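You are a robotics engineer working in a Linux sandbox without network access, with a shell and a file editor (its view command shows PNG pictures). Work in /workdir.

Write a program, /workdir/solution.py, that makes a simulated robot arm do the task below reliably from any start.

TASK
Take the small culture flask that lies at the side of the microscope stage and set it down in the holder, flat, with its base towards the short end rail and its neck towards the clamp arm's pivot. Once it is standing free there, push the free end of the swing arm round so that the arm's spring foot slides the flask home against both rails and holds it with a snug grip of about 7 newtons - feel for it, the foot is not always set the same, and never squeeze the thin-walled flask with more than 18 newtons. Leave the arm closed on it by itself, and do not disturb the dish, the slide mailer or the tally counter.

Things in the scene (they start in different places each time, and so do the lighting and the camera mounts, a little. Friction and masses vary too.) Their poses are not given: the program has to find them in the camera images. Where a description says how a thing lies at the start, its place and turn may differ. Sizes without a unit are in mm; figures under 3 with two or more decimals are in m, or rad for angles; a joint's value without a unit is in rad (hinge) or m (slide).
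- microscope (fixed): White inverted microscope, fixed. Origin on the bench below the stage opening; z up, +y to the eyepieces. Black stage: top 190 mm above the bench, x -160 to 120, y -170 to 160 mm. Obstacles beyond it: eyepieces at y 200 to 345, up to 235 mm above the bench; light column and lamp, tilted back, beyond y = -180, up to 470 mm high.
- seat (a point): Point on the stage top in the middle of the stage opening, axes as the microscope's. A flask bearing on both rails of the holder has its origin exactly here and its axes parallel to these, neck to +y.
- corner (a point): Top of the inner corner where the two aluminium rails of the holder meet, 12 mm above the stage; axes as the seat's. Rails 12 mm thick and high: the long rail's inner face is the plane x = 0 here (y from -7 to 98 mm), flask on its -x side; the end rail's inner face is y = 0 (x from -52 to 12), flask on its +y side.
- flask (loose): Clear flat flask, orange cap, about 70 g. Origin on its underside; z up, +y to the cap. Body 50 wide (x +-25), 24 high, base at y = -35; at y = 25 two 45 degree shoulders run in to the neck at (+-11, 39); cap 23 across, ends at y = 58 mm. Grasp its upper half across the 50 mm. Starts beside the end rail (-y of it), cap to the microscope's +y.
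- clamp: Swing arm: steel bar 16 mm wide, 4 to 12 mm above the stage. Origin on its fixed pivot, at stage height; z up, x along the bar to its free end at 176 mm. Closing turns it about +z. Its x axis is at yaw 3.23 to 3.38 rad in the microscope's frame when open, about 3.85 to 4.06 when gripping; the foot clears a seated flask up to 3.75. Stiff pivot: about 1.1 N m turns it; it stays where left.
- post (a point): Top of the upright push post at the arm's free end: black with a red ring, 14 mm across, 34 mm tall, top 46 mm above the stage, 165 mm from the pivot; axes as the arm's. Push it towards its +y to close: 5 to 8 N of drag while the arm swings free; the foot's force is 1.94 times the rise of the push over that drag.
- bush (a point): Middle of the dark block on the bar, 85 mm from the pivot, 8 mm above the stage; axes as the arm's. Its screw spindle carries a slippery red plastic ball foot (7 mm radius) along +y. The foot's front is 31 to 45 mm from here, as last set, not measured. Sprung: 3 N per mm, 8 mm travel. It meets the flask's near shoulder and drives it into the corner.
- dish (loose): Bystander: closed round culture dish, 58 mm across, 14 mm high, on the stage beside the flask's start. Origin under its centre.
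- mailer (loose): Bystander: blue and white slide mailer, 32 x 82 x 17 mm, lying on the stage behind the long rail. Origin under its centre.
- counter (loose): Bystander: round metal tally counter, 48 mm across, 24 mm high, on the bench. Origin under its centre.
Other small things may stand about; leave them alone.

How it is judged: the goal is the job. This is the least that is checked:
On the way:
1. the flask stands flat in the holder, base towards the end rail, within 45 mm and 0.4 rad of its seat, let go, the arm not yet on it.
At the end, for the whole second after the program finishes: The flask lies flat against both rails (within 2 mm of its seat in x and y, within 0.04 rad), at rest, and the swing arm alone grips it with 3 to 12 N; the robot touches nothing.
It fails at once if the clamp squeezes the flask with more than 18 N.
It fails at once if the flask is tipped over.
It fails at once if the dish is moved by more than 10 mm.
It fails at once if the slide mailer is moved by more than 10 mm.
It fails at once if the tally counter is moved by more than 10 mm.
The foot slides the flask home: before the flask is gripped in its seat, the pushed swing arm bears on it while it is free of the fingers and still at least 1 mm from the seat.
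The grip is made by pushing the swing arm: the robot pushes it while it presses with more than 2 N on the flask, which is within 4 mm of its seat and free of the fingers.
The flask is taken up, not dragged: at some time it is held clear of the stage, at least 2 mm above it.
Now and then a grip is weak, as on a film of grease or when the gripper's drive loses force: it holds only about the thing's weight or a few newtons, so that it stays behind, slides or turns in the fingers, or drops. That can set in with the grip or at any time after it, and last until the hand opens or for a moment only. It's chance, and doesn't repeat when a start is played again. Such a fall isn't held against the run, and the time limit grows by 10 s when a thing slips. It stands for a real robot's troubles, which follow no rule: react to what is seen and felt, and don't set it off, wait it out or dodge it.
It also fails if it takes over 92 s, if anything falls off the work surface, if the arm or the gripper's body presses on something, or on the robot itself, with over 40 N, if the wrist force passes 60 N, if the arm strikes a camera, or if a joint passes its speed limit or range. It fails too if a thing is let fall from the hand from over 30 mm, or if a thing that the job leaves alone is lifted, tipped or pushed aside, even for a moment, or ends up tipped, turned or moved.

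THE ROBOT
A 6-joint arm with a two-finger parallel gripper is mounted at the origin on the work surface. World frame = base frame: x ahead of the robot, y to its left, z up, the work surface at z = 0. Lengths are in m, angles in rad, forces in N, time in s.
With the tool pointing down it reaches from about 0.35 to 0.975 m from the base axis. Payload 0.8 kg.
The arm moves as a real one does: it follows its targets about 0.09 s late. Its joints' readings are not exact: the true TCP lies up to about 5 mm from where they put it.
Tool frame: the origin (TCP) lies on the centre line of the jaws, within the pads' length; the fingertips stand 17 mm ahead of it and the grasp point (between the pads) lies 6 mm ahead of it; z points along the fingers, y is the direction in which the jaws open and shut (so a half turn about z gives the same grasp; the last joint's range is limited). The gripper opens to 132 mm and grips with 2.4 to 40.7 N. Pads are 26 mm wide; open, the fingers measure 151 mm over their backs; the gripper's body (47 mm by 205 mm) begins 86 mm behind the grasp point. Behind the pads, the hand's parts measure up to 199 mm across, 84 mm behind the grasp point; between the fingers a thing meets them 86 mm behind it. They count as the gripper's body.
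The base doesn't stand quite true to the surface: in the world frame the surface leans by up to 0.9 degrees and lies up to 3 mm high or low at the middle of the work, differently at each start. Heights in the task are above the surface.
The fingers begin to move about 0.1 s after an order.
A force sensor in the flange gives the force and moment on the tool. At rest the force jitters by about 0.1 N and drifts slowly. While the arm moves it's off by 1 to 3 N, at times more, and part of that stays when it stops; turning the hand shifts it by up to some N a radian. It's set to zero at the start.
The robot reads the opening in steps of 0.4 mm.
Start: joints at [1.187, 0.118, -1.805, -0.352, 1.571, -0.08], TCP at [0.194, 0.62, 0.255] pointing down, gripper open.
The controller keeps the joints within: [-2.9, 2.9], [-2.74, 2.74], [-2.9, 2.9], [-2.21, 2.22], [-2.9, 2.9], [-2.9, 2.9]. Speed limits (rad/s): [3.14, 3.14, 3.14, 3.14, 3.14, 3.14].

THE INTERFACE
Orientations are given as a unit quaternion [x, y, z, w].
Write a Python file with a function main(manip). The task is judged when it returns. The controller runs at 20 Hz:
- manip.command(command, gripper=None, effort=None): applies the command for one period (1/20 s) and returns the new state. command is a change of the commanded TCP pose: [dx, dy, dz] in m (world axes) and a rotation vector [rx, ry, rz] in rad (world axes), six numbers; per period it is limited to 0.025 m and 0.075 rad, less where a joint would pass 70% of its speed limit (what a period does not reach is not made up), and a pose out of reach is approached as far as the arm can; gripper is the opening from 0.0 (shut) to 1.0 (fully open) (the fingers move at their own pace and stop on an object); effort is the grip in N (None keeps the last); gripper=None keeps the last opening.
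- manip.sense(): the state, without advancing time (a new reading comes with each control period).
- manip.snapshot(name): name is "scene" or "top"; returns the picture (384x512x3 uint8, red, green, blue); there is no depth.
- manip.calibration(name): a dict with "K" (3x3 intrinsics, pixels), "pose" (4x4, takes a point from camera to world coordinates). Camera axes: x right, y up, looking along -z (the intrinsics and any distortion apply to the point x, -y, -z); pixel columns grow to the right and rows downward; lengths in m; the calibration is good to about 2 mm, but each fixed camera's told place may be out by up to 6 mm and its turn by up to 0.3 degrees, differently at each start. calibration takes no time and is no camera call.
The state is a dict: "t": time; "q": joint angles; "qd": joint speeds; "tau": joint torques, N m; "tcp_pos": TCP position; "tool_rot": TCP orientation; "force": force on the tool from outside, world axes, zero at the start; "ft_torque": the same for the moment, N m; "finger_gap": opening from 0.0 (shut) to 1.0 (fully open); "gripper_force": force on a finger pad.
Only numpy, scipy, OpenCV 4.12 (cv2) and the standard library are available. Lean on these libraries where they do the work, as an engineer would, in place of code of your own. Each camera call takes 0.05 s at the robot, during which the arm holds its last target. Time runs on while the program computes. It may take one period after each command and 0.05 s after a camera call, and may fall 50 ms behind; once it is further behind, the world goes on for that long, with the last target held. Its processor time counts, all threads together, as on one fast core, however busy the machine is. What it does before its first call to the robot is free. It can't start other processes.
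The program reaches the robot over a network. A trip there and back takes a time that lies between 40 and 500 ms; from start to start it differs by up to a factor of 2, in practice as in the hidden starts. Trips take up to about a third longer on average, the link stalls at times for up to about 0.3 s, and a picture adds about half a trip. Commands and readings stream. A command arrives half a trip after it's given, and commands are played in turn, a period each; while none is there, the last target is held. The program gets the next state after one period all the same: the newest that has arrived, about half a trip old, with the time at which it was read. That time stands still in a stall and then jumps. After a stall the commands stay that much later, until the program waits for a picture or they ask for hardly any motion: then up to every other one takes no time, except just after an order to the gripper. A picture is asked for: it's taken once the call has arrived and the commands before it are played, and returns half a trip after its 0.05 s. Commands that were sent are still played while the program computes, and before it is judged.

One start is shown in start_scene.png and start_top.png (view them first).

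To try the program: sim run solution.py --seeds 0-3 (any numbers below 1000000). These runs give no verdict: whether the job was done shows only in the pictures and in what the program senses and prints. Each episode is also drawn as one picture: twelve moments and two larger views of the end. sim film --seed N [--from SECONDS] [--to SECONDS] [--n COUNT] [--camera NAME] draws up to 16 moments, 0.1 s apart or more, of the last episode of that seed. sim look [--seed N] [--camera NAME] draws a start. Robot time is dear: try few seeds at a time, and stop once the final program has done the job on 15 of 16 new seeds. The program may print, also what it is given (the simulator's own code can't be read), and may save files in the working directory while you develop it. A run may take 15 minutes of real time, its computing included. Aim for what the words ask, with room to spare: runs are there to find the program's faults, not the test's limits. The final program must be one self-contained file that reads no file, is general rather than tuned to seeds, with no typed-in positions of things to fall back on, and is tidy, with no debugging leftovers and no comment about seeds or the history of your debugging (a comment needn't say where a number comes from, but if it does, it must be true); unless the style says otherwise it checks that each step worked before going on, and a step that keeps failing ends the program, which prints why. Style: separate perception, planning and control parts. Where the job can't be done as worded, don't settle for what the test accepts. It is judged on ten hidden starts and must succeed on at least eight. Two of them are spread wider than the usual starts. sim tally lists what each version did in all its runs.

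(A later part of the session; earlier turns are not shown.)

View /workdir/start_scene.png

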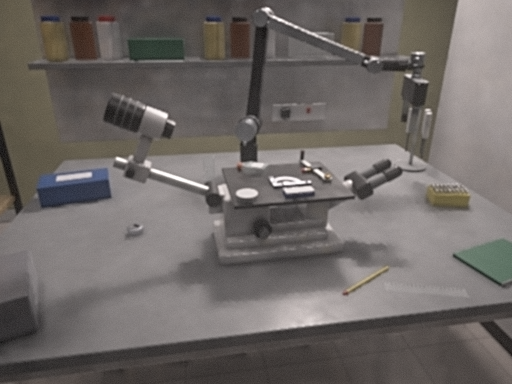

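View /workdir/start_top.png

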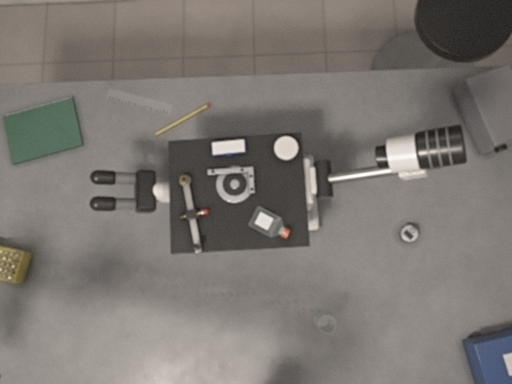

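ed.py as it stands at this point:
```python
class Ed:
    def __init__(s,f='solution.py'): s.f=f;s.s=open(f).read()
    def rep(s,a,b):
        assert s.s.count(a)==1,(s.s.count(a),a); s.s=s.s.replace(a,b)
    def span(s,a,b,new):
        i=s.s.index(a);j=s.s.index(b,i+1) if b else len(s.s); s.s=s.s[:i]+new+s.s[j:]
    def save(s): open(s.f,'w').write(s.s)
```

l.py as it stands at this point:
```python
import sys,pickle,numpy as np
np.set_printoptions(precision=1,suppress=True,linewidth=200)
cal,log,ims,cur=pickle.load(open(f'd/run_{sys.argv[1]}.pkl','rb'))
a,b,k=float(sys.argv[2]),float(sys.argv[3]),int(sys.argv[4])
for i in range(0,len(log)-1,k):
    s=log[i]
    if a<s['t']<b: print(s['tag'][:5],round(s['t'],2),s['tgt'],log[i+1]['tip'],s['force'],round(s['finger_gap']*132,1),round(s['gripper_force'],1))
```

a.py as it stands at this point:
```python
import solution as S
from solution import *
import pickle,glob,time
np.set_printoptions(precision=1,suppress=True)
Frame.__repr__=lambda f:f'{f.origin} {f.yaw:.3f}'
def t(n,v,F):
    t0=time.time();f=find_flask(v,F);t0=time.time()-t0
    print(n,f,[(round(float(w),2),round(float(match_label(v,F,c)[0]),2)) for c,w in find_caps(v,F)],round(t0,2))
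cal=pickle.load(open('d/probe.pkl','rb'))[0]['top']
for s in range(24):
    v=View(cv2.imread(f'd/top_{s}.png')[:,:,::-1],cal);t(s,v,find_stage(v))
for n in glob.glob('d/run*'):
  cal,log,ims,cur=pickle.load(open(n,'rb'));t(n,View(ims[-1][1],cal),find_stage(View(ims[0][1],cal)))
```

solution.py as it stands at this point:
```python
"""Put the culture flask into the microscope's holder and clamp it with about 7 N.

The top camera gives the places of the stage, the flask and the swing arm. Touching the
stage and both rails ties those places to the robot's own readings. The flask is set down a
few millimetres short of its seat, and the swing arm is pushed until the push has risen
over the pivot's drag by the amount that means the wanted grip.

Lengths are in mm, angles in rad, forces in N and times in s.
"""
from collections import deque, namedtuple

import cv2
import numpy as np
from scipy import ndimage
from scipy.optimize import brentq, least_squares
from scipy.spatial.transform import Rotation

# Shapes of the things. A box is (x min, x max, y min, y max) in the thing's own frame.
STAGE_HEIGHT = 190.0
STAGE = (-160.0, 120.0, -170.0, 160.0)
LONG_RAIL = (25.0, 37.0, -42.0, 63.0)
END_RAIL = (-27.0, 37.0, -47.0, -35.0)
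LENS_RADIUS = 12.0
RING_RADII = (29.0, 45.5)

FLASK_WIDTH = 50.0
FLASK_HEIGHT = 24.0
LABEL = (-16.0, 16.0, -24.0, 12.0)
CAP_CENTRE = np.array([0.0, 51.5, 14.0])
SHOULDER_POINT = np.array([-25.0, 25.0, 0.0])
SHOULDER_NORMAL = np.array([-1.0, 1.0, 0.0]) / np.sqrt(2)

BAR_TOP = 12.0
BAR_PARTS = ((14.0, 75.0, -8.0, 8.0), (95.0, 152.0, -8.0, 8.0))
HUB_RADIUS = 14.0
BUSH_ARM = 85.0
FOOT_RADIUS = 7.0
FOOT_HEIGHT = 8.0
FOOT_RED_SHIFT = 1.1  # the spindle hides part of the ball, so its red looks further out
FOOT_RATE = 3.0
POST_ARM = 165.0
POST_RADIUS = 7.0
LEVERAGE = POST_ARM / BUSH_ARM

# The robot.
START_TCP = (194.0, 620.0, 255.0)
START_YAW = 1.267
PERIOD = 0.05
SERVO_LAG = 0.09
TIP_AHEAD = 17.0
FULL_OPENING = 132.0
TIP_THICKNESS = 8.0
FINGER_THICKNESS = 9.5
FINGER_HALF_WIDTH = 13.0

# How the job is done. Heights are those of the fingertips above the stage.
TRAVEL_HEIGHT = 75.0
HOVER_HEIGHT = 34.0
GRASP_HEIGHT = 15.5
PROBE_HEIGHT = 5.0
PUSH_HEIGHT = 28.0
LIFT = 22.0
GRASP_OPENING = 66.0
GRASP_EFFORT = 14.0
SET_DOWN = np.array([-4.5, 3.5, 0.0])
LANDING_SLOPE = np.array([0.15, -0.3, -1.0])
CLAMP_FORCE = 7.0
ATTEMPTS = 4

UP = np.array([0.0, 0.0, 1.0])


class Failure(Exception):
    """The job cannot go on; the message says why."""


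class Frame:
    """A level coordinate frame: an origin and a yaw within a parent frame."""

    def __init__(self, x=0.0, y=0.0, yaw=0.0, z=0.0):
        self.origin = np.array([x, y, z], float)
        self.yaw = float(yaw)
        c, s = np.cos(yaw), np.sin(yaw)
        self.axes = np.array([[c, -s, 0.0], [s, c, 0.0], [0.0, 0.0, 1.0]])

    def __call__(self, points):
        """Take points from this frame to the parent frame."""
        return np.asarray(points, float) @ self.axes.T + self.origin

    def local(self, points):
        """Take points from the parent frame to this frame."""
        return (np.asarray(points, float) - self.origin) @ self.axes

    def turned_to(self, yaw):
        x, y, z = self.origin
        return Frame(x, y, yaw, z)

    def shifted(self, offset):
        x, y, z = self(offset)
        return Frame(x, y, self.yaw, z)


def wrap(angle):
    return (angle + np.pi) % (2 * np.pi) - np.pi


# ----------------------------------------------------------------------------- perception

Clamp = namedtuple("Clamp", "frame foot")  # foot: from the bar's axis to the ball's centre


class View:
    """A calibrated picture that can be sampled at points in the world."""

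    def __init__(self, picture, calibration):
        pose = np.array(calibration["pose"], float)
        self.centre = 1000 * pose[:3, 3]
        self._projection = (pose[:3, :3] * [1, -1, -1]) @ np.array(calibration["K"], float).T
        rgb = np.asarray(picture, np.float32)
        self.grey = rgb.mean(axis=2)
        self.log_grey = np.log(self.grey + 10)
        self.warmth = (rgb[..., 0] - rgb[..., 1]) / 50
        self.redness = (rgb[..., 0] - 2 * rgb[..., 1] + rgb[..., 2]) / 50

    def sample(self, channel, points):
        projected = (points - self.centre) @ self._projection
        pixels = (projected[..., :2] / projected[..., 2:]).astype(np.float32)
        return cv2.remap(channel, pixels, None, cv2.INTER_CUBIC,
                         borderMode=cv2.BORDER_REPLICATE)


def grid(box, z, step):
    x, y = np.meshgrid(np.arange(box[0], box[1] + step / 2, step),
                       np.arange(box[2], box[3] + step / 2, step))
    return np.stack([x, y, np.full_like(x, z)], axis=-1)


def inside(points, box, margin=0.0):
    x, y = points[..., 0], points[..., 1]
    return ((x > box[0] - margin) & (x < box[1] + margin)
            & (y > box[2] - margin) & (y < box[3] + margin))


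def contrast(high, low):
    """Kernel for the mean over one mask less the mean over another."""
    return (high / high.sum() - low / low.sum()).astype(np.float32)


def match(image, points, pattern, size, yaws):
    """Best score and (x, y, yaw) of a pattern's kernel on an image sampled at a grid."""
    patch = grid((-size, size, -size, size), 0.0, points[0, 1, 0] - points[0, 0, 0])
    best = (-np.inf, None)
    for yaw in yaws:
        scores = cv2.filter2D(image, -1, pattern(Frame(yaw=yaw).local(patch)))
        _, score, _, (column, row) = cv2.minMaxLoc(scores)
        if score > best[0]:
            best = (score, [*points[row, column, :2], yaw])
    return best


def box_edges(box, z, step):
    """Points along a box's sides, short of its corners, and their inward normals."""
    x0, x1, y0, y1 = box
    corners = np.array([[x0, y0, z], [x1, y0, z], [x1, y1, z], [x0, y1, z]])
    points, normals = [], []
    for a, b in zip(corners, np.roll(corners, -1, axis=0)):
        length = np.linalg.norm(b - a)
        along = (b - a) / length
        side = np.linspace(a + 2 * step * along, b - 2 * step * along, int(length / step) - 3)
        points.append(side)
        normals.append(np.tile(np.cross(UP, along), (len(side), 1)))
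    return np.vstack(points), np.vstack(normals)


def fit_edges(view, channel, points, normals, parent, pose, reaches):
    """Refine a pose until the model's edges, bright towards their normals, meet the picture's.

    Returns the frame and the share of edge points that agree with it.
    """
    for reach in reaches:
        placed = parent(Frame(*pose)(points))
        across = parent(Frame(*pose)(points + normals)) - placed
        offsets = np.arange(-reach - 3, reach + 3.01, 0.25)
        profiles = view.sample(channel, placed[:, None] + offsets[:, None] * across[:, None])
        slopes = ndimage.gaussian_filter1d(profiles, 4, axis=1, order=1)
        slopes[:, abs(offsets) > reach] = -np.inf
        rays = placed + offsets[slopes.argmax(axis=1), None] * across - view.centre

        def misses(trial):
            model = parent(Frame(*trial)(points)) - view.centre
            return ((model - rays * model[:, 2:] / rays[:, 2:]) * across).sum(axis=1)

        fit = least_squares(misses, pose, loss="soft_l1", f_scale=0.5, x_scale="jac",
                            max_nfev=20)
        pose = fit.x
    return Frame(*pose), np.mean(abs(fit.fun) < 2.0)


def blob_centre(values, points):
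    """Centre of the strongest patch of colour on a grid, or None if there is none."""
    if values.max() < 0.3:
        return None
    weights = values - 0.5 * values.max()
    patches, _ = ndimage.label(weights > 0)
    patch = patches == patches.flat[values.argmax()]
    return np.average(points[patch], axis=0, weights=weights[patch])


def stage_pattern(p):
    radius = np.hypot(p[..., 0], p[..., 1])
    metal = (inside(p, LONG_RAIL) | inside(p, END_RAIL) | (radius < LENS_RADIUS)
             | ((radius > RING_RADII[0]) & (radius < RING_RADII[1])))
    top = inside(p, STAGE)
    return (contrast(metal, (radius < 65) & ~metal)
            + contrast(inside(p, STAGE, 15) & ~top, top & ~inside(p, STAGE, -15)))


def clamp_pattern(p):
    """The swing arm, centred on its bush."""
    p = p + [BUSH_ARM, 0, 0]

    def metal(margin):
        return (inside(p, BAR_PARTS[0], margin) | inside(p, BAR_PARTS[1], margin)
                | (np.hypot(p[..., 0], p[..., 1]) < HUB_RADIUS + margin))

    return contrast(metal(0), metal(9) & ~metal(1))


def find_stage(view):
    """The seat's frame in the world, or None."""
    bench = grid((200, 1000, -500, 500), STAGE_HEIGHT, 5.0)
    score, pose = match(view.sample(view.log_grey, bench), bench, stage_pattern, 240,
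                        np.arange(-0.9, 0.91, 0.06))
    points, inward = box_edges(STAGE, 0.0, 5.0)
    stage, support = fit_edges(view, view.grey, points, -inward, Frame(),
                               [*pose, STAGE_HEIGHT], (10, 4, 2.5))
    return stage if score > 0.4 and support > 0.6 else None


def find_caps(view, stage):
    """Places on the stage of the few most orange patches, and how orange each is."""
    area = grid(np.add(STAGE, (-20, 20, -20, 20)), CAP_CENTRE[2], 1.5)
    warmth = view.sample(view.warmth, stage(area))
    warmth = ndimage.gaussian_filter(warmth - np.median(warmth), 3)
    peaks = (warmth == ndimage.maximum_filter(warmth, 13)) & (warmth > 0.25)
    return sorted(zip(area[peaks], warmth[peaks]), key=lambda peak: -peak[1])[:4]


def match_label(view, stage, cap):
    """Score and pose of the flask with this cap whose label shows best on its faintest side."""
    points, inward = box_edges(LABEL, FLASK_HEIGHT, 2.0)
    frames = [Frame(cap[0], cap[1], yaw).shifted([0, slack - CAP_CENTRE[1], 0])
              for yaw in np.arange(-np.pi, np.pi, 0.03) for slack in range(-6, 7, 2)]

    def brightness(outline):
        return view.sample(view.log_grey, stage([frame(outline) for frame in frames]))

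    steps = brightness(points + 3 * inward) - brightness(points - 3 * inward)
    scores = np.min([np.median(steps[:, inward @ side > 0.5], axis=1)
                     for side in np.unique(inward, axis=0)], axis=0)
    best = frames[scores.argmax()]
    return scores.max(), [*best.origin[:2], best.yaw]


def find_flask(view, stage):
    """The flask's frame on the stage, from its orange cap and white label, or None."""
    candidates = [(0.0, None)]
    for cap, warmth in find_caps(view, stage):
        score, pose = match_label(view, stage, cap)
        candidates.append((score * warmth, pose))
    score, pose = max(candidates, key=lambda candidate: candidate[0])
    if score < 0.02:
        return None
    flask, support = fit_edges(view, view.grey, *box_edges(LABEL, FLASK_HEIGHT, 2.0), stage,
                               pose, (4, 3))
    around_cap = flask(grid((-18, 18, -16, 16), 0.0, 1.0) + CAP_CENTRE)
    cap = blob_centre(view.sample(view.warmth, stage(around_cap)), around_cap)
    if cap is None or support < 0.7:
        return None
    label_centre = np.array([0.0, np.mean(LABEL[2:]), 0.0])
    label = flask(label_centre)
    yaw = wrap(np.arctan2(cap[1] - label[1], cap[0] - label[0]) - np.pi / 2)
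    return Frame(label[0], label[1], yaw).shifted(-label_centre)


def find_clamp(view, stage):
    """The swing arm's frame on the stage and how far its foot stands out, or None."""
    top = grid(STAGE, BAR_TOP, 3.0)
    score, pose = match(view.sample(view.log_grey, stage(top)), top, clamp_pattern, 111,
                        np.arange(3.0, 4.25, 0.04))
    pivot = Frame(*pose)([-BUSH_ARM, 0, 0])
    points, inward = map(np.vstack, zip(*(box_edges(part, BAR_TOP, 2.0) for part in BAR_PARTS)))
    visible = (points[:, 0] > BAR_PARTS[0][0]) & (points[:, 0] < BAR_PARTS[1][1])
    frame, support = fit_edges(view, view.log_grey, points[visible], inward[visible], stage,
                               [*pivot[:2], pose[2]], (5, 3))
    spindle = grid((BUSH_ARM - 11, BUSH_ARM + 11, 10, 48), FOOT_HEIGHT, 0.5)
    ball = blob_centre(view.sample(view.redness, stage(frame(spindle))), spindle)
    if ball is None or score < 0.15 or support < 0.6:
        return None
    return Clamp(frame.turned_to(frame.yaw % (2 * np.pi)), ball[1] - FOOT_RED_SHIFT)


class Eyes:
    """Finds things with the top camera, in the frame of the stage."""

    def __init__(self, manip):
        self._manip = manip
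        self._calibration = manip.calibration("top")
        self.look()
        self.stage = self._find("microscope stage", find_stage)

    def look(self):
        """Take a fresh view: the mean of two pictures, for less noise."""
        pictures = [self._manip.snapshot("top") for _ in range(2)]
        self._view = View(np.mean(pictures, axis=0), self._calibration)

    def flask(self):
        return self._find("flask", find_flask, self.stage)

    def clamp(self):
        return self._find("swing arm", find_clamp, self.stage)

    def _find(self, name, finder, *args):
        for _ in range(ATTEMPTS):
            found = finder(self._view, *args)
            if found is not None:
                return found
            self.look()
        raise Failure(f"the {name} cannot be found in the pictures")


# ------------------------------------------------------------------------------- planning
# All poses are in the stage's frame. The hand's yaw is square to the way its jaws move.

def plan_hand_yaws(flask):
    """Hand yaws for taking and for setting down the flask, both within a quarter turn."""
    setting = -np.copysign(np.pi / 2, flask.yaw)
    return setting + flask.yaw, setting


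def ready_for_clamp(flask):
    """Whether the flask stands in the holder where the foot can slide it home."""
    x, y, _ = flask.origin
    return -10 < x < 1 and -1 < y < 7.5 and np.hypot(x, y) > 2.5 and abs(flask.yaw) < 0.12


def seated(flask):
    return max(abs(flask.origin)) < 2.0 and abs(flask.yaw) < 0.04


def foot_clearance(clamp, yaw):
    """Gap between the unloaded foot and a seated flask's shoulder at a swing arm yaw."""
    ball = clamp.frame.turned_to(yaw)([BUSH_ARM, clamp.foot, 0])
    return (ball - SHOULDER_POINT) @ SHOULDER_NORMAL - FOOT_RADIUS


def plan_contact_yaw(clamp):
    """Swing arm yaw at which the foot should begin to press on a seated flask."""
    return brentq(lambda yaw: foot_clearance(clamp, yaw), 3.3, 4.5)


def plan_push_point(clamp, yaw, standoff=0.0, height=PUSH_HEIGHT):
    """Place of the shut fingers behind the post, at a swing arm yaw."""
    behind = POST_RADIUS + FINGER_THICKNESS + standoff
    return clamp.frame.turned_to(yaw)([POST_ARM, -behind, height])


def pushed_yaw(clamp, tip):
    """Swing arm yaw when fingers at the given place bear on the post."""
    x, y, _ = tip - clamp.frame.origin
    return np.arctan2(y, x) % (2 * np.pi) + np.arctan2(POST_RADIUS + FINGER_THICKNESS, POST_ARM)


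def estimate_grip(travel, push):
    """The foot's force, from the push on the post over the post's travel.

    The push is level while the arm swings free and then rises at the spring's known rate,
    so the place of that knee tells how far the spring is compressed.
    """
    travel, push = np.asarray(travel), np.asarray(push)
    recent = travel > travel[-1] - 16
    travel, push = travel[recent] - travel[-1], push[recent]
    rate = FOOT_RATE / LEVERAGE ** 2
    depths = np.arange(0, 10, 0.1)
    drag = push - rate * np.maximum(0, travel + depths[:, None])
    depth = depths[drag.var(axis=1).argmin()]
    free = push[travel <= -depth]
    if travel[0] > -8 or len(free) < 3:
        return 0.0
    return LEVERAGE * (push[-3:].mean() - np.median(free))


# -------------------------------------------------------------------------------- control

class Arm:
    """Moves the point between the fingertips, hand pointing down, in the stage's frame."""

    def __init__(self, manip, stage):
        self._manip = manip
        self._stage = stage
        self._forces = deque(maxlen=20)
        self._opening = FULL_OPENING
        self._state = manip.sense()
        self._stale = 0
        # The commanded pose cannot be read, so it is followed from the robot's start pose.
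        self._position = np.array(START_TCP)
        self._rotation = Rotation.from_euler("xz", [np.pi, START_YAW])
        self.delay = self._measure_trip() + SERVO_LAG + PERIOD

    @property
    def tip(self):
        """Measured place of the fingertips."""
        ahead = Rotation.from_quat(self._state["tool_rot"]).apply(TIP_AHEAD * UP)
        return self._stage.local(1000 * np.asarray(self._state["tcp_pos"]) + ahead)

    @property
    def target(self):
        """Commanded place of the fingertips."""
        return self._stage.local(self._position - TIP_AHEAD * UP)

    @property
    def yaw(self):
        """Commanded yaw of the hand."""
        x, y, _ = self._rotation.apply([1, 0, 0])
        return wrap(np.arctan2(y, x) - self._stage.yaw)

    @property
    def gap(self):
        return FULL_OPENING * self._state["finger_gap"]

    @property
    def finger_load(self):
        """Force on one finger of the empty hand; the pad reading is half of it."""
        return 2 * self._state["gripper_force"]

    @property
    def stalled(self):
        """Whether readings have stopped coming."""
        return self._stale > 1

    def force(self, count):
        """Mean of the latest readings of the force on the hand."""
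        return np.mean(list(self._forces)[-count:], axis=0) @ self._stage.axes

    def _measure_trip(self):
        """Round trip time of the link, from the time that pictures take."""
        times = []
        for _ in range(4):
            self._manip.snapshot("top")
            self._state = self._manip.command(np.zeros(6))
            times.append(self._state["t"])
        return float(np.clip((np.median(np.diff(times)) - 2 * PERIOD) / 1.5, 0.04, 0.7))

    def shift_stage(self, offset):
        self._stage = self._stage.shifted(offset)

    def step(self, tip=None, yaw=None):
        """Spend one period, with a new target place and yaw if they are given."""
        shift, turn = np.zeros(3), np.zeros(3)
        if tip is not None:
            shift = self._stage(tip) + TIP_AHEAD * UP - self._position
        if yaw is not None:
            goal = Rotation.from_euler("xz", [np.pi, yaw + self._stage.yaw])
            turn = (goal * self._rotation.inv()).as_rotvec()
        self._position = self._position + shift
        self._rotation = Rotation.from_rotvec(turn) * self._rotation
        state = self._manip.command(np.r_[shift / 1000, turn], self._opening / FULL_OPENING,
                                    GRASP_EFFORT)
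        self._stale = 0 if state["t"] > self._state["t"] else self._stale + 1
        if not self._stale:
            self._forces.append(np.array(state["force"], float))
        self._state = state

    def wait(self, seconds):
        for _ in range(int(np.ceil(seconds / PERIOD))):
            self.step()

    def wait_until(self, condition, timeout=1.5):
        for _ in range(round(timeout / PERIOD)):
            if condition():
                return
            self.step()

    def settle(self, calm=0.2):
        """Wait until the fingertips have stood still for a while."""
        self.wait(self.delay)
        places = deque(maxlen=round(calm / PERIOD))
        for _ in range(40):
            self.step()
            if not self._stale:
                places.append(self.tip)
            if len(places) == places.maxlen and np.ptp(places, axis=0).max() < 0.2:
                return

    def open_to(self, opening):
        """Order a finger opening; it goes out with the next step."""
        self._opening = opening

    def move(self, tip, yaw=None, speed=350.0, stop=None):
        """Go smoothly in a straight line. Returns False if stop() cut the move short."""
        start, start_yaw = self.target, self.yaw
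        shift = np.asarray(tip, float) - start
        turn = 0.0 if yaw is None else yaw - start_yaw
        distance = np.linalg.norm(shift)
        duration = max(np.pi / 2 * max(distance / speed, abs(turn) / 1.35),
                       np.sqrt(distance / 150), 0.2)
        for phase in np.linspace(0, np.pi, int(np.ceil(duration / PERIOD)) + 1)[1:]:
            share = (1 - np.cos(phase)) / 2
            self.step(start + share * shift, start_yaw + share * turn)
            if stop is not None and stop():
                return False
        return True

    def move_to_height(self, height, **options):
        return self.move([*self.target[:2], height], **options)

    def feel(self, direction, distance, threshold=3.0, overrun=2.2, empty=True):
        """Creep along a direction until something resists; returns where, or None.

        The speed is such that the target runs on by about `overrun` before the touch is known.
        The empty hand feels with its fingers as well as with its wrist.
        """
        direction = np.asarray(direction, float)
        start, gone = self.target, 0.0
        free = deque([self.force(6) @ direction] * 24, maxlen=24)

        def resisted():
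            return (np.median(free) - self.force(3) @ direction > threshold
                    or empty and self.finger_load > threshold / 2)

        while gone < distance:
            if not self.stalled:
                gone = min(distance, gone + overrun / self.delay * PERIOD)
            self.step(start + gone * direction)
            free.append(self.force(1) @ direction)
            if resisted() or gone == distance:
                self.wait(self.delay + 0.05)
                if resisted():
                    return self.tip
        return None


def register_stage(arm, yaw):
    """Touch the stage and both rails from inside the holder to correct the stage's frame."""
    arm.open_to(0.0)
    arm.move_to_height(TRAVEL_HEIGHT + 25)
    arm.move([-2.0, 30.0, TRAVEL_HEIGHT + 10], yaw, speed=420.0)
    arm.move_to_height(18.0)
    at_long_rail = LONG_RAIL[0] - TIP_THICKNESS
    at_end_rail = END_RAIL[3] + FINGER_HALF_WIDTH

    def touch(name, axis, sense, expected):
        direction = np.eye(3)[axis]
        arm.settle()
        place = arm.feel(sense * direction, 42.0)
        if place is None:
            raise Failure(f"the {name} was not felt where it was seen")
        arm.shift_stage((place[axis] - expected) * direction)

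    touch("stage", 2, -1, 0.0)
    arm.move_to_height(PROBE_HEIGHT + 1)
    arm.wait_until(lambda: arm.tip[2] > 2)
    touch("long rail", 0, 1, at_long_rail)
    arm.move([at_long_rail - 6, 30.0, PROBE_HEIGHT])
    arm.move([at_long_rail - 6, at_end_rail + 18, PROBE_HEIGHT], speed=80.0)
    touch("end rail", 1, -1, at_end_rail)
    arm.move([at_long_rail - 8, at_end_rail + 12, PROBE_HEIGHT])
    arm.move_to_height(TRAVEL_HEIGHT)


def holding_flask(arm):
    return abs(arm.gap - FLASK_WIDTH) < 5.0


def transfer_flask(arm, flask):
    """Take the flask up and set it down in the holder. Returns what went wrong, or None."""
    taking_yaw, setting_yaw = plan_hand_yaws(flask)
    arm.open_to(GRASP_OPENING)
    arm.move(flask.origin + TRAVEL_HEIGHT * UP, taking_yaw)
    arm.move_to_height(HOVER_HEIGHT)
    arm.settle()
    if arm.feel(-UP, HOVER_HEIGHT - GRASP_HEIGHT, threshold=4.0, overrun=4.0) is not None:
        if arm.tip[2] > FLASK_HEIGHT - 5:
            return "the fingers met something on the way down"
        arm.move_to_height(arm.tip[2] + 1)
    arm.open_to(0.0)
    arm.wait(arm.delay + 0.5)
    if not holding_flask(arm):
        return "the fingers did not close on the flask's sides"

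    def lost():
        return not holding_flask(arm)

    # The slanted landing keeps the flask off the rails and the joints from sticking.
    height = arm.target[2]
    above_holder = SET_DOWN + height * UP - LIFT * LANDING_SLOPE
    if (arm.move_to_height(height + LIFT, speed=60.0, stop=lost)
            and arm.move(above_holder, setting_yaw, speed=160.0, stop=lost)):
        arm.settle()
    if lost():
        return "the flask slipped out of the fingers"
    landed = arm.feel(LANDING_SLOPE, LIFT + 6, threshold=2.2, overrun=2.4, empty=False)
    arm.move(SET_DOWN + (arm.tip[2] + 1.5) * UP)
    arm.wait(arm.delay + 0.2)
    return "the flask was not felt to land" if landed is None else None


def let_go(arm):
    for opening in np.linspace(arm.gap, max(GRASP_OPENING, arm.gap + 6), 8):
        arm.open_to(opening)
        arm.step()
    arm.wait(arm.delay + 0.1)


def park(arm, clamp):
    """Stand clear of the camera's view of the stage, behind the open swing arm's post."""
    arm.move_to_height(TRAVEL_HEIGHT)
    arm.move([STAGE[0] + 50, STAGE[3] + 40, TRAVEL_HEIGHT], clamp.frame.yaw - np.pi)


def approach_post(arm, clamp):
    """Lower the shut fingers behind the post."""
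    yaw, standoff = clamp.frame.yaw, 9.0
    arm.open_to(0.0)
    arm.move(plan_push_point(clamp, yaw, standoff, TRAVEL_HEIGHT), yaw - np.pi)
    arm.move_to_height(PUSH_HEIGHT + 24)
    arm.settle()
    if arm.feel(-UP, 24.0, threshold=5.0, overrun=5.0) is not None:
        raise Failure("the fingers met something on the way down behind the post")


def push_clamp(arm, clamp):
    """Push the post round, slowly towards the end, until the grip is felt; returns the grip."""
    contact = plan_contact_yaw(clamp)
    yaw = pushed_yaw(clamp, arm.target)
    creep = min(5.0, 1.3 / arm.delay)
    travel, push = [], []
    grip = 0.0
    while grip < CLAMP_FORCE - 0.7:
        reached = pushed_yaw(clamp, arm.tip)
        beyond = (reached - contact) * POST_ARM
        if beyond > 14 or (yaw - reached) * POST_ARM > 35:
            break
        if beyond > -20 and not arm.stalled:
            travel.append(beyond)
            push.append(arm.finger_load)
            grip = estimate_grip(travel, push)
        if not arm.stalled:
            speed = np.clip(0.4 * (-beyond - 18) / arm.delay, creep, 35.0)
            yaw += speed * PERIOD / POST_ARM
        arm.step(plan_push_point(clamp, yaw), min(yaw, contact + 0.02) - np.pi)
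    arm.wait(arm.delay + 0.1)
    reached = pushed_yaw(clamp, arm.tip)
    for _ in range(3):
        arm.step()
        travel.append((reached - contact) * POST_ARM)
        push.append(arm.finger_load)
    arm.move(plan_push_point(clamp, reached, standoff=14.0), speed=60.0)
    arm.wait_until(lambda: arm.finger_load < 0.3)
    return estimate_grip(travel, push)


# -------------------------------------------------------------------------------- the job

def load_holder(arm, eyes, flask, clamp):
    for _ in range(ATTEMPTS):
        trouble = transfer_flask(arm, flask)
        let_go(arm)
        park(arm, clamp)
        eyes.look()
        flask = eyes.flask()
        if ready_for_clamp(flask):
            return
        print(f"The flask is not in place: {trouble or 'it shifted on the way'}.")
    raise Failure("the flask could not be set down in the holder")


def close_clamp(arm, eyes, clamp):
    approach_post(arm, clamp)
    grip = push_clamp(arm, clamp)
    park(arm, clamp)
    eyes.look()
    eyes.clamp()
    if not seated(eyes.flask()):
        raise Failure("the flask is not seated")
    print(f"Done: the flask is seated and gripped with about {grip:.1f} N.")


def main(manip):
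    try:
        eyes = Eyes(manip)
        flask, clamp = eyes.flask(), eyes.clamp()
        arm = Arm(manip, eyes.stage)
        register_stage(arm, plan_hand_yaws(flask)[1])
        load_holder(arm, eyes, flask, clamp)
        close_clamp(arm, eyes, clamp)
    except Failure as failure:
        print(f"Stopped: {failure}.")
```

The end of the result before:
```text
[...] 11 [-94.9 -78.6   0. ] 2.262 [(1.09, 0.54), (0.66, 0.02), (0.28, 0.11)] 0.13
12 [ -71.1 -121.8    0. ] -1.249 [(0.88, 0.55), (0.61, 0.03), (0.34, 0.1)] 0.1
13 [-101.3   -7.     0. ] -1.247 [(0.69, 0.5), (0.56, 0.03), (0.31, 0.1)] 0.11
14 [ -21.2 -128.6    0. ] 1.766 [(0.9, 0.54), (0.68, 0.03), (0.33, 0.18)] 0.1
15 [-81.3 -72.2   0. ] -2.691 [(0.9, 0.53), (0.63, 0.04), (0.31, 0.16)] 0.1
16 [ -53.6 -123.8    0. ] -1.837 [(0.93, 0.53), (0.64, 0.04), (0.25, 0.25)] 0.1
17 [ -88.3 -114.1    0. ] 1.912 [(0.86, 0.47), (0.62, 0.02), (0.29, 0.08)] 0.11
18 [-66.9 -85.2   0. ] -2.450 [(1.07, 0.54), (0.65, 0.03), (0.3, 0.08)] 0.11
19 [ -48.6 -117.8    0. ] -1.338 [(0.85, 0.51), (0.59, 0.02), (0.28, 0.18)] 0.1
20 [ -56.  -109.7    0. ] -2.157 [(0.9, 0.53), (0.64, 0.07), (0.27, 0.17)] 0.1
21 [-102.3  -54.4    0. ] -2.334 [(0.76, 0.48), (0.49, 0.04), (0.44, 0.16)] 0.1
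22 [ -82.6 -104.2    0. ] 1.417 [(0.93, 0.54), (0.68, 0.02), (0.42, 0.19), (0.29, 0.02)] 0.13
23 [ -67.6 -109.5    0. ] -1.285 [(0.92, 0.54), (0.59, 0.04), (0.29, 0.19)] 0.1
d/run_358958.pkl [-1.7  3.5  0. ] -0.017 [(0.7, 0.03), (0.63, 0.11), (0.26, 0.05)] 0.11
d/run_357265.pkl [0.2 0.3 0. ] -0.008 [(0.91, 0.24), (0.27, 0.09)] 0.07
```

```bash
cd /workdir; python3 - <<'E'
from ed import Ed
e=Ed()
e.span('def find_caps','def match_label','''def find_caps(view, stage):
    """Places on the stage of the strongest orange or red patches."""
    area = grid(np.add(STAGE, (-20, 20, -20, 20)), CAP_CENTRE[2], 1.5)
    colour = view.sample(view.warmth + view.redness, stage(area))
    colour = ndimage.gaussian_filter(colour - np.median(colour), 3)
    peaks = (colour == ndimage.maximum_filter(colour, 13)) & (colour > 0.45 * colour.max())
    return area[peaks][np.argsort(-colour[peaks])[:4]]


''')
e.span('    candidates = [(0.0','    flask, support','''    score, pose = max((match_label(view, stage, cap) for cap in find_caps(view, stage)),
                      default=(0.0, None))
    if score < 0.04:
        return None
''')
e.save()
E
sed -i 's/\[(round(float(w),2),round(float(match_label(v,F,c)\[0\]),2)) for c,w in/[round(float(match_label(v,F,c)[0]),2) for c in/' a.py; python3 a.py; cat solution.py tail.py > dev.py; sim run dev.py --seeds 0,2,13 || sim run dev.py --seeds 2-4
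```

```text
0 [-99.8 -97.    0. ] -0.847 [0.02, 0.53] 0.12
1 [-78.6 -96.4   0. ] -1.411 [0.02, 0.49] 0.07
2 [ -31.6 -125.4    0. ] 1.448 [0.52, 0.07] 0.07
3 [ -70.4 -103.3    0. ] 2.478 [0.53, 0.07, 0.01] 0.1
4 [-89.4 -23.3   0. ] 1.536 [0.55, 0.05] 0.07
5 [-93.9 -19.7   0. ] 0.904 [0.54, 0.02] 0.07
6 [ -34.4 -107.6    0. ] -1.835 [0.02, 0.51] 0.07
7 [ -31.4 -111.5    0. ] 0.941 [0.02, 0.52] 0.07
8 [ -63.2 -131.8    0. ] 1.554 [0.03, 0.52] 0.07
9 [-100.6    0.5    0. ] 2.541 [0.49, 0.03] 0.07
10 [-101.5  -37.4    0. ] 2.469 [0.53, 0.06] 0.07
11 [-94.9 -78.6   0. ] 2.262 [0.54, 0.02] 0.08
12 [ -71.1 -121.8    0. ] -1.249 [0.55, 0.03] 0.08
13 [-101.3   -7.     0. ] -1.247 [0.03, 0.5] 0.07
14 [ -21.2 -128.6    0. ] 1.766 [0.54, 0.03] 0.08
15 [-81.3 -72.2   0. ] -2.691 [0.53, 0.02] 0.08
16 [ -53.6 -123.8    0. ] -1.837 [0.53, 0.04] 0.07
17 [ -88.3 -114.1    0. ] 1.912 [0.47, 0.02] 0.07
18 [-66.9 -85.2   0. ] -2.450 [0.54, 0.03] 0.08
19 [ -48.6 -117.8    0. ] -1.338 [0.51, 0.02] 0.08
20 [ -56.  -109.7    0. ] -2.157 [0.53, 0.07] 0.07
21 [-102.3  -54.4    0. ] -2.334 [0.48, 0.04] 0.08
22 [ -82.6 -104.3    0. ] 1.417 [0.54, 0.02] 0.08
23 [ -67.6 -109.5    0. ] -1.285 [0.54, 0.04] 0.08
d/run_358958.pkl [-1.7  3.5  0. ] -0.017 [0.03, 0.11] 0.08
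d/run_357265.pkl [0.2 0.3 0. ] -0.008 [0.24, 0.12] 0.08
seed 0: ran (47.86 s, 0.23 s of it while the program computed)
  peaks (forces smoothed over 0.04 s; joint_speed as a share of its limit): {'wrist_N': 16.09, 'joint_speed': 0.55}
  printed:
    0.0 find_stage [599.7   89.53 190.39] -0.120 
    0.0 find_flask [-99.86 -97.02   0.  ] -0.848 
    0.0 find_clamp ([ 14.59 117.98   0.  ] 3.227, 24.2) contact 4.005
    16.1 register_stage None [596.49  86.81 197.11] -0.120 delay 0.19
    27.3 transfer_flask None 
    30.4 find_flask [-5.57  3.11  0.  ] -0.014 
    44.4 push_clamp 7.419543879873612 travel 4.2 knee -0.6
    46.1 find_clamp ([ 14.98 119.08   0.  ] 4.024, 23.4) seen grip 3.3 spring 2.4
    46.1 find_flask [0.14 0.3  0.  ] -0.009 
    Done: the flask is seated and gripped with about 7.4 N.
    d/run_358958.pkl
seed 2: ran (48.71 s, 0.28 s of it while the program computed)
  peaks (forces smoothed over 0.04 s; joint_speed as a share of its limit): {'wrist_N': 13.64, 'joint_speed': 0.51}
  printed:
    0.0 find_stage [644.03 -48.79 188.23] -0.098 
    0.0 find_flask [ -31.71 -124.55    0.  ] 1.448 
    0.0 find_clamp ([ 15.39 118.7    0.  ] 3.274, 31.1) contact 3.922
    17.4 register_stage None [639.52 -51.88 192.93] -0.098 delay 0.19
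    28.3 transfer_flask None 
    31.7 find_flask [-6.1  3.3  0. ] -0.013 
    45.2 push_clamp 8.012621946194592 travel 7.0 knee 1.8
    47.0 find_clamp ([ 15.05 118.3    0.  ] 3.959, 29.2) seen grip 9.5 spring 5.7
    47.0 find_flask [0.91 0.15 0.  ] -0.007 
    Done: the flask is seated and gripped with about 8.0 N.
    d/run_349112.pkl
seed 13: ran (50.79 s, 0.26 s of it while the program computed)
  peaks (forces smoothed over 0.04 s; joint_speed as a share of its limit): {'wrist_N': 14.68, 'joint_speed': 0.54}
  printed:
    0.0 find_stage [650.4  113.29 192.16] -0.058 
    0.0 find_flask [-100.14   -6.94    0.  ] -1.249 
    0.0 find_clamp ([ 15.67 118.26   0.  ] 3.259, 33.9) contact 3.883
    18.1 register_stage None [649.65 109.43 193.02] -0.058 delay 0.20
    30.2 transfer_flask None 
    33.3 find_flask [-6.53  1.19  0.  ] 0.002 
    47.3 push_clamp 8.132997751235962 travel 5.4 knee 0.1
    49.0 find_clamp ([ 15.59 119.13   0.  ] 3.914, 33.2) seen grip 6.0 spring 2.3
    49.0 find_flask [0.98 0.65 0.  ] 0.001 
    Done: the flask is seated and gripped with about 8.1 N.
    d/run_386791.pkl
seed 0 drawn, picture: /workdir/pics/film_6_0.png
seed 2 drawn, picture: /workdir/pics/film_6_2.png
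seed 13 drawn, picture: /workdir/pics/film_6_13.png
3 run
```

```bash
cd /workdir; python3 v.py 358958 349112 386791; python3 l.py 386791 28.4 31.5 3;echo; python3 l.py 386791 45.6 48 2;echo; python3 l.py 358958 42.8 45 2
```

View /workdir/z.png

```text
trans 28.52 [-4.8  4.  17.2] [-4.7  5.  20.4] [ 0.3 -0.7 -1.2] 50.0 13.9
trans 28.68 [-4.5  3.5 15.4] [-4.4  4.5 18.5] [ 1.4 -1.  -1.3] 50.0 13.9
trans 28.82 [-4.2  2.9 13.6] [-4.2  4.  16.7] [ 0.5 -0.7 -1.5] 50.0 13.9
trans 28.98 [-4.   2.4 11.8] [-3.8  3.5 15.1] [ 0.2 -1.4 -1. ] 50.0 13.9
trans 29.12 [-3.7  1.9 10.1] [-2.7  3.4 15. ] [ 0.  -1.8  0.1] 50.0 13.9
trans 29.27 [-3.6  1.7  9.5] [-1.7  3.3 15. ] [-0.8 -0.9  2.1] 50.0 13.9
trans 29.43 [-3.6  1.7  9.5] [-0.8  3.5 14.8] [-1.1 -0.3  4.9] 50.0 13.9
trans 29.57 [-3.9  2.3 11.8] [-0.8  3.5 14.8] [-1.3 -0.1  5. ] 50.0 14.0
trans 29.73 [-4.5  3.5 16.3] [-0.8  3.5 14.8] [-0.7 -0.2  4.8] 50.0 13.9
trans 29.88 [-4.5  3.5 16.3] [-1.5  3.1 14.7] [ 2.8 -0.2  4.1] 50.0 13.9
trans 30.02 [-4.5  3.5 16.3] [-2.4  2.5 14.6] [ 2.1 -0.3  5.3] 50.0 13.9
trans 30.18 [-4.5  3.5 16.3] [-3.4  2.1 14.6] [ 2.6 -0.1  4.3] 49.6 14.0
let_g 30.32 [-4.5  3.5 16.3] [-4.1  1.8 14.6] [ 2.5 -0.7  3.7] 49.6 14.0
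let_g 30.48 [-4.5  3.5 16.3] [-6.8  1.1 11.9] [-9.5 -1.9 19.2] 51.5 13.5
let_g 30.62 [-4.5  3.5 16.3] [-7.   1.6 12.4] [2.9 0.1 0.4] 58.2 0.2
let_g 30.77 [-4.5  3.5 16.3] [-7.8  1.3 12.4] [-1.2 -1.3  2.7] 64.9 2.0
let_g 30.92 [-4.5  3.5 16.3] [-7.5  1.9 12.5] [ 0.8 -1.1  0.1] 66.0 0.3
park 31.07 [-4.5  3.5 23.6] [-7.5  1.9 12.5] [ 0.5 -1.8  0.4] 66.0 0.4
park 31.23 [-4.5  3.5 42.1] [-7.3  2.1 16.2] [ 0.8 -1.7 -2.6] 66.0 0.0
park 31.38 [-4.5  3.5 62.3] [-4.8  3.1 37. ] [ 0.8  0.6 -1.2] 66.0 0.0

push_ 45.67 [-105.8    5.4   28. ] [-115.8   15.7   26.4] [-8.3  5.2  5.2] 0.4 4.9
push_ 45.77 [-105.5    5.    28. ] [-115.6   15.5   26.5] [-8.4  5.   5.5] 0.4 5.1
push_ 45.88 [-105.1    4.6   28. ] [-115.4   15.2   26.5] [-8.6  5.5  5.9] 0.4 5.2
push_ 45.98 [-104.8    4.3   28. ] [-115.1   15.    26.4] [-9.5  5.3  6.1] 0.4 5.3
push_ 46.08 [-104.4    3.9   28. ] [-114.9   14.7   26.4] [-9.4  5.7  6.4] 0.4 5.5
push_ 46.17 [-104.4    3.9   28. ] [-114.7   14.5   26.4] [-9.7  5.4  6.7] 0.4 5.6
push_ 46.27 [-104.4    3.9   28. ] [-114.5   14.3   26.4] [-9.8  5.5  7.1] 0.4 5.7
push_ 46.38 [-104.4    3.9   28. ] [-114.4   14.2   26.4] [-10.2   5.5   7.3] 0.4 5.8
push_ 46.48 [-104.4    3.9   28. ] [-114.4   14.2   26.4] [-9.9  6.   7.3] 0.4 5.8
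push_ 46.58 [-104.4    3.9   28. ] [-114.5   14.2   26.4] [-10.3   5.6   7.2] 0.4 5.8
push_ 46.67 [-105.3    4.8   28. ] [-114.5   14.2   26.4] [-10.5   5.9   7.3] 0.4 5.8
push_ 46.77 [-107.6    7.4   28. ] [-114.4   14.2   26.4] [-10.2   5.7   7.1] 0.4 5.8
push_ 46.88 [-111.1   11.1   28. ] [-114.4   14.2   26.4] [-9.9  5.8  6.9] 0.4 5.7
push_ 46.98 [-115.    15.4   28. ] [-114.5   14.1   26.5] [-5.7  5.1  3.5] 0.4 4.1
push_ 47.07 [-118.8   19.5   28. ] [-114.6   14.    26.6] [ 0.9  4.4 -3. ] 0.4 1.5
push_ 47.17 [-121.8   22.7   28. ] [-115.5   12.8   27.7] [ 0.6  2.4 -1.7] 0.4 0.4
push_ 47.27 [-123.4   24.5   28. ] [-116.6   12.8   29.2] [ 1.1  1.5 -0.9] 0.4 0.0
park 47.38 [-123.6   24.7   28.8] [-120.3   19.1   29. ] [ 0.7  1.9 -0.3] 0.4 0.0
park 47.48 [-123.6   24.7   34.9] [-122.4   23.    28.7] [ 1.5  1.  -0.7] 0.4 0.0
park 47.58 [-123.6   24.7   45.4] [-123.1   22.9   29.7] [ 1.7  1.3 -0.8] 0.4 0.0
park 47.62 [-123.6   24.7   57.6] [-124.8   23.1   30.1] [ 2.4  0.6 -1. ] 0.4 0.0
park 47.77 [-123.6   24.7   68.1] [-126.3   24.1   43. ] [ 1.1  0.6 -1.2] 0.4 0.0
park 47.88 [-123.6   24.7   74.2] [-124.3   24.5   55.9] [ 1.4  1.3 -1.3] 0.4 0.0
park 47.98 [-123.6   25.6   75. ] [-124.    24.9   66.3] [ 2.2  2.5 -1.3] 0.4 0.0

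push_ 42.81 [-95.5  -6.   28. ] [-104.1    1.4   27.1] [-7.   1.8  8.4] 0.4 4.9
push_ 42.91 [-95.1  -6.4  28. ] [-103.8    1.2   27.1] [-7.6  1.8  8.4] 0.4 5.1
push_ 43.01 [-94.7  -6.7  28. ] [-103.6    0.9   27.1] [-8.5  1.6  9. ] 0.4 5.2
push_ 43.11 [-94.4  -7.   28. ] [-103.3    0.7   27.1] [-8.8  1.7  9.2] 0.4 5.3
push_ 43.22 [-94.   -7.4  28. ] [-103.     0.4   27.1] [-9.   1.3  9.7] 0.4 5.5
push_ 43.31 [-94.   -7.4  28. ] [-102.8    0.2   27.1] [-8.9  1.1  9.9] 0.4 5.6
push_ 43.41 [-94.   -7.4  28. ] [-102.6   -0.    27.1] [-9.6  2.2  9.1] 0.4 5.6
push_ 43.51 [-94.   -7.4  28. ] [-102.6   -0.    27.1] [-9.7  1.9  9.5] 0.4 5.6
push_ 43.62 [-94.   -7.4  28. ] [-102.5   -0.    27.1] [-9.2  1.7  9.8] 0.4 5.6
push_ 43.71 [-94.2  -7.1  28. ] [-102.6   -0.    27.1] [-9.4  1.9  9.3] 0.4 5.6
push_ 43.82 [-96.1  -5.6  28. ] [-102.6   -0.    27.1] [-9.3  2.2  9.6] 0.4 5.6
push_ 43.88 [-99.4  -2.7  28. ] [-102.6   -0.    27.1] [-9.5  1.6  9.5] 0.4 5.6
push_ 44.02 [-103.5    0.9   28. ] [-102.6   -0.    27.1] [-6.8  0.6  7.4] 0.4 4.5
push_ 44.11 [-107.7    4.5   28. ] [-102.6   -0.    27.2] [-4.3  0.3  4.9] 0.4 3.8
push_ 44.21 [-111.     7.3   28. ] [-102.9   -0.4   27.4] [ 3.8  0.4 -1.5] 0.4 0.7
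push_ 44.32 [-112.9    8.9   28. ] [-104.6   -2.3   28.2] [ 3.2 -1.3 -1.1] 0.4 0.0
park 44.41 [-113.1    9.1   28.8] [-107.5    0.6   28.4] [ 2.6 -1.7 -2. ] 0.4 0.0
park 44.52 [-113.1    9.1   34.9] [-111.3    7.6   28.5] [ 4.3 -1.1 -0.5] 0.4 0.0
park 44.62 [-113.1    9.1   45.4] [-111.9    7.7   28.8] [ 3.6 -2.5 -0.3] 0.4 0.0
park 44.72 [-113.1    9.1   57.6] [-114.4    7.6   29.3] [ 4.5 -2.2 -1.3] 0.4 0.0
park 44.82 [-113.1    9.1   68.1] [-118.     8.7   33.1] [ 3.2 -1.1 -2.3] 0.4 0.0
park 44.92 [-113.1    9.1   74.2] [-114.8    9.2   49.3] [ 3.1 -0.  -1.1] 0.4 0.0
```

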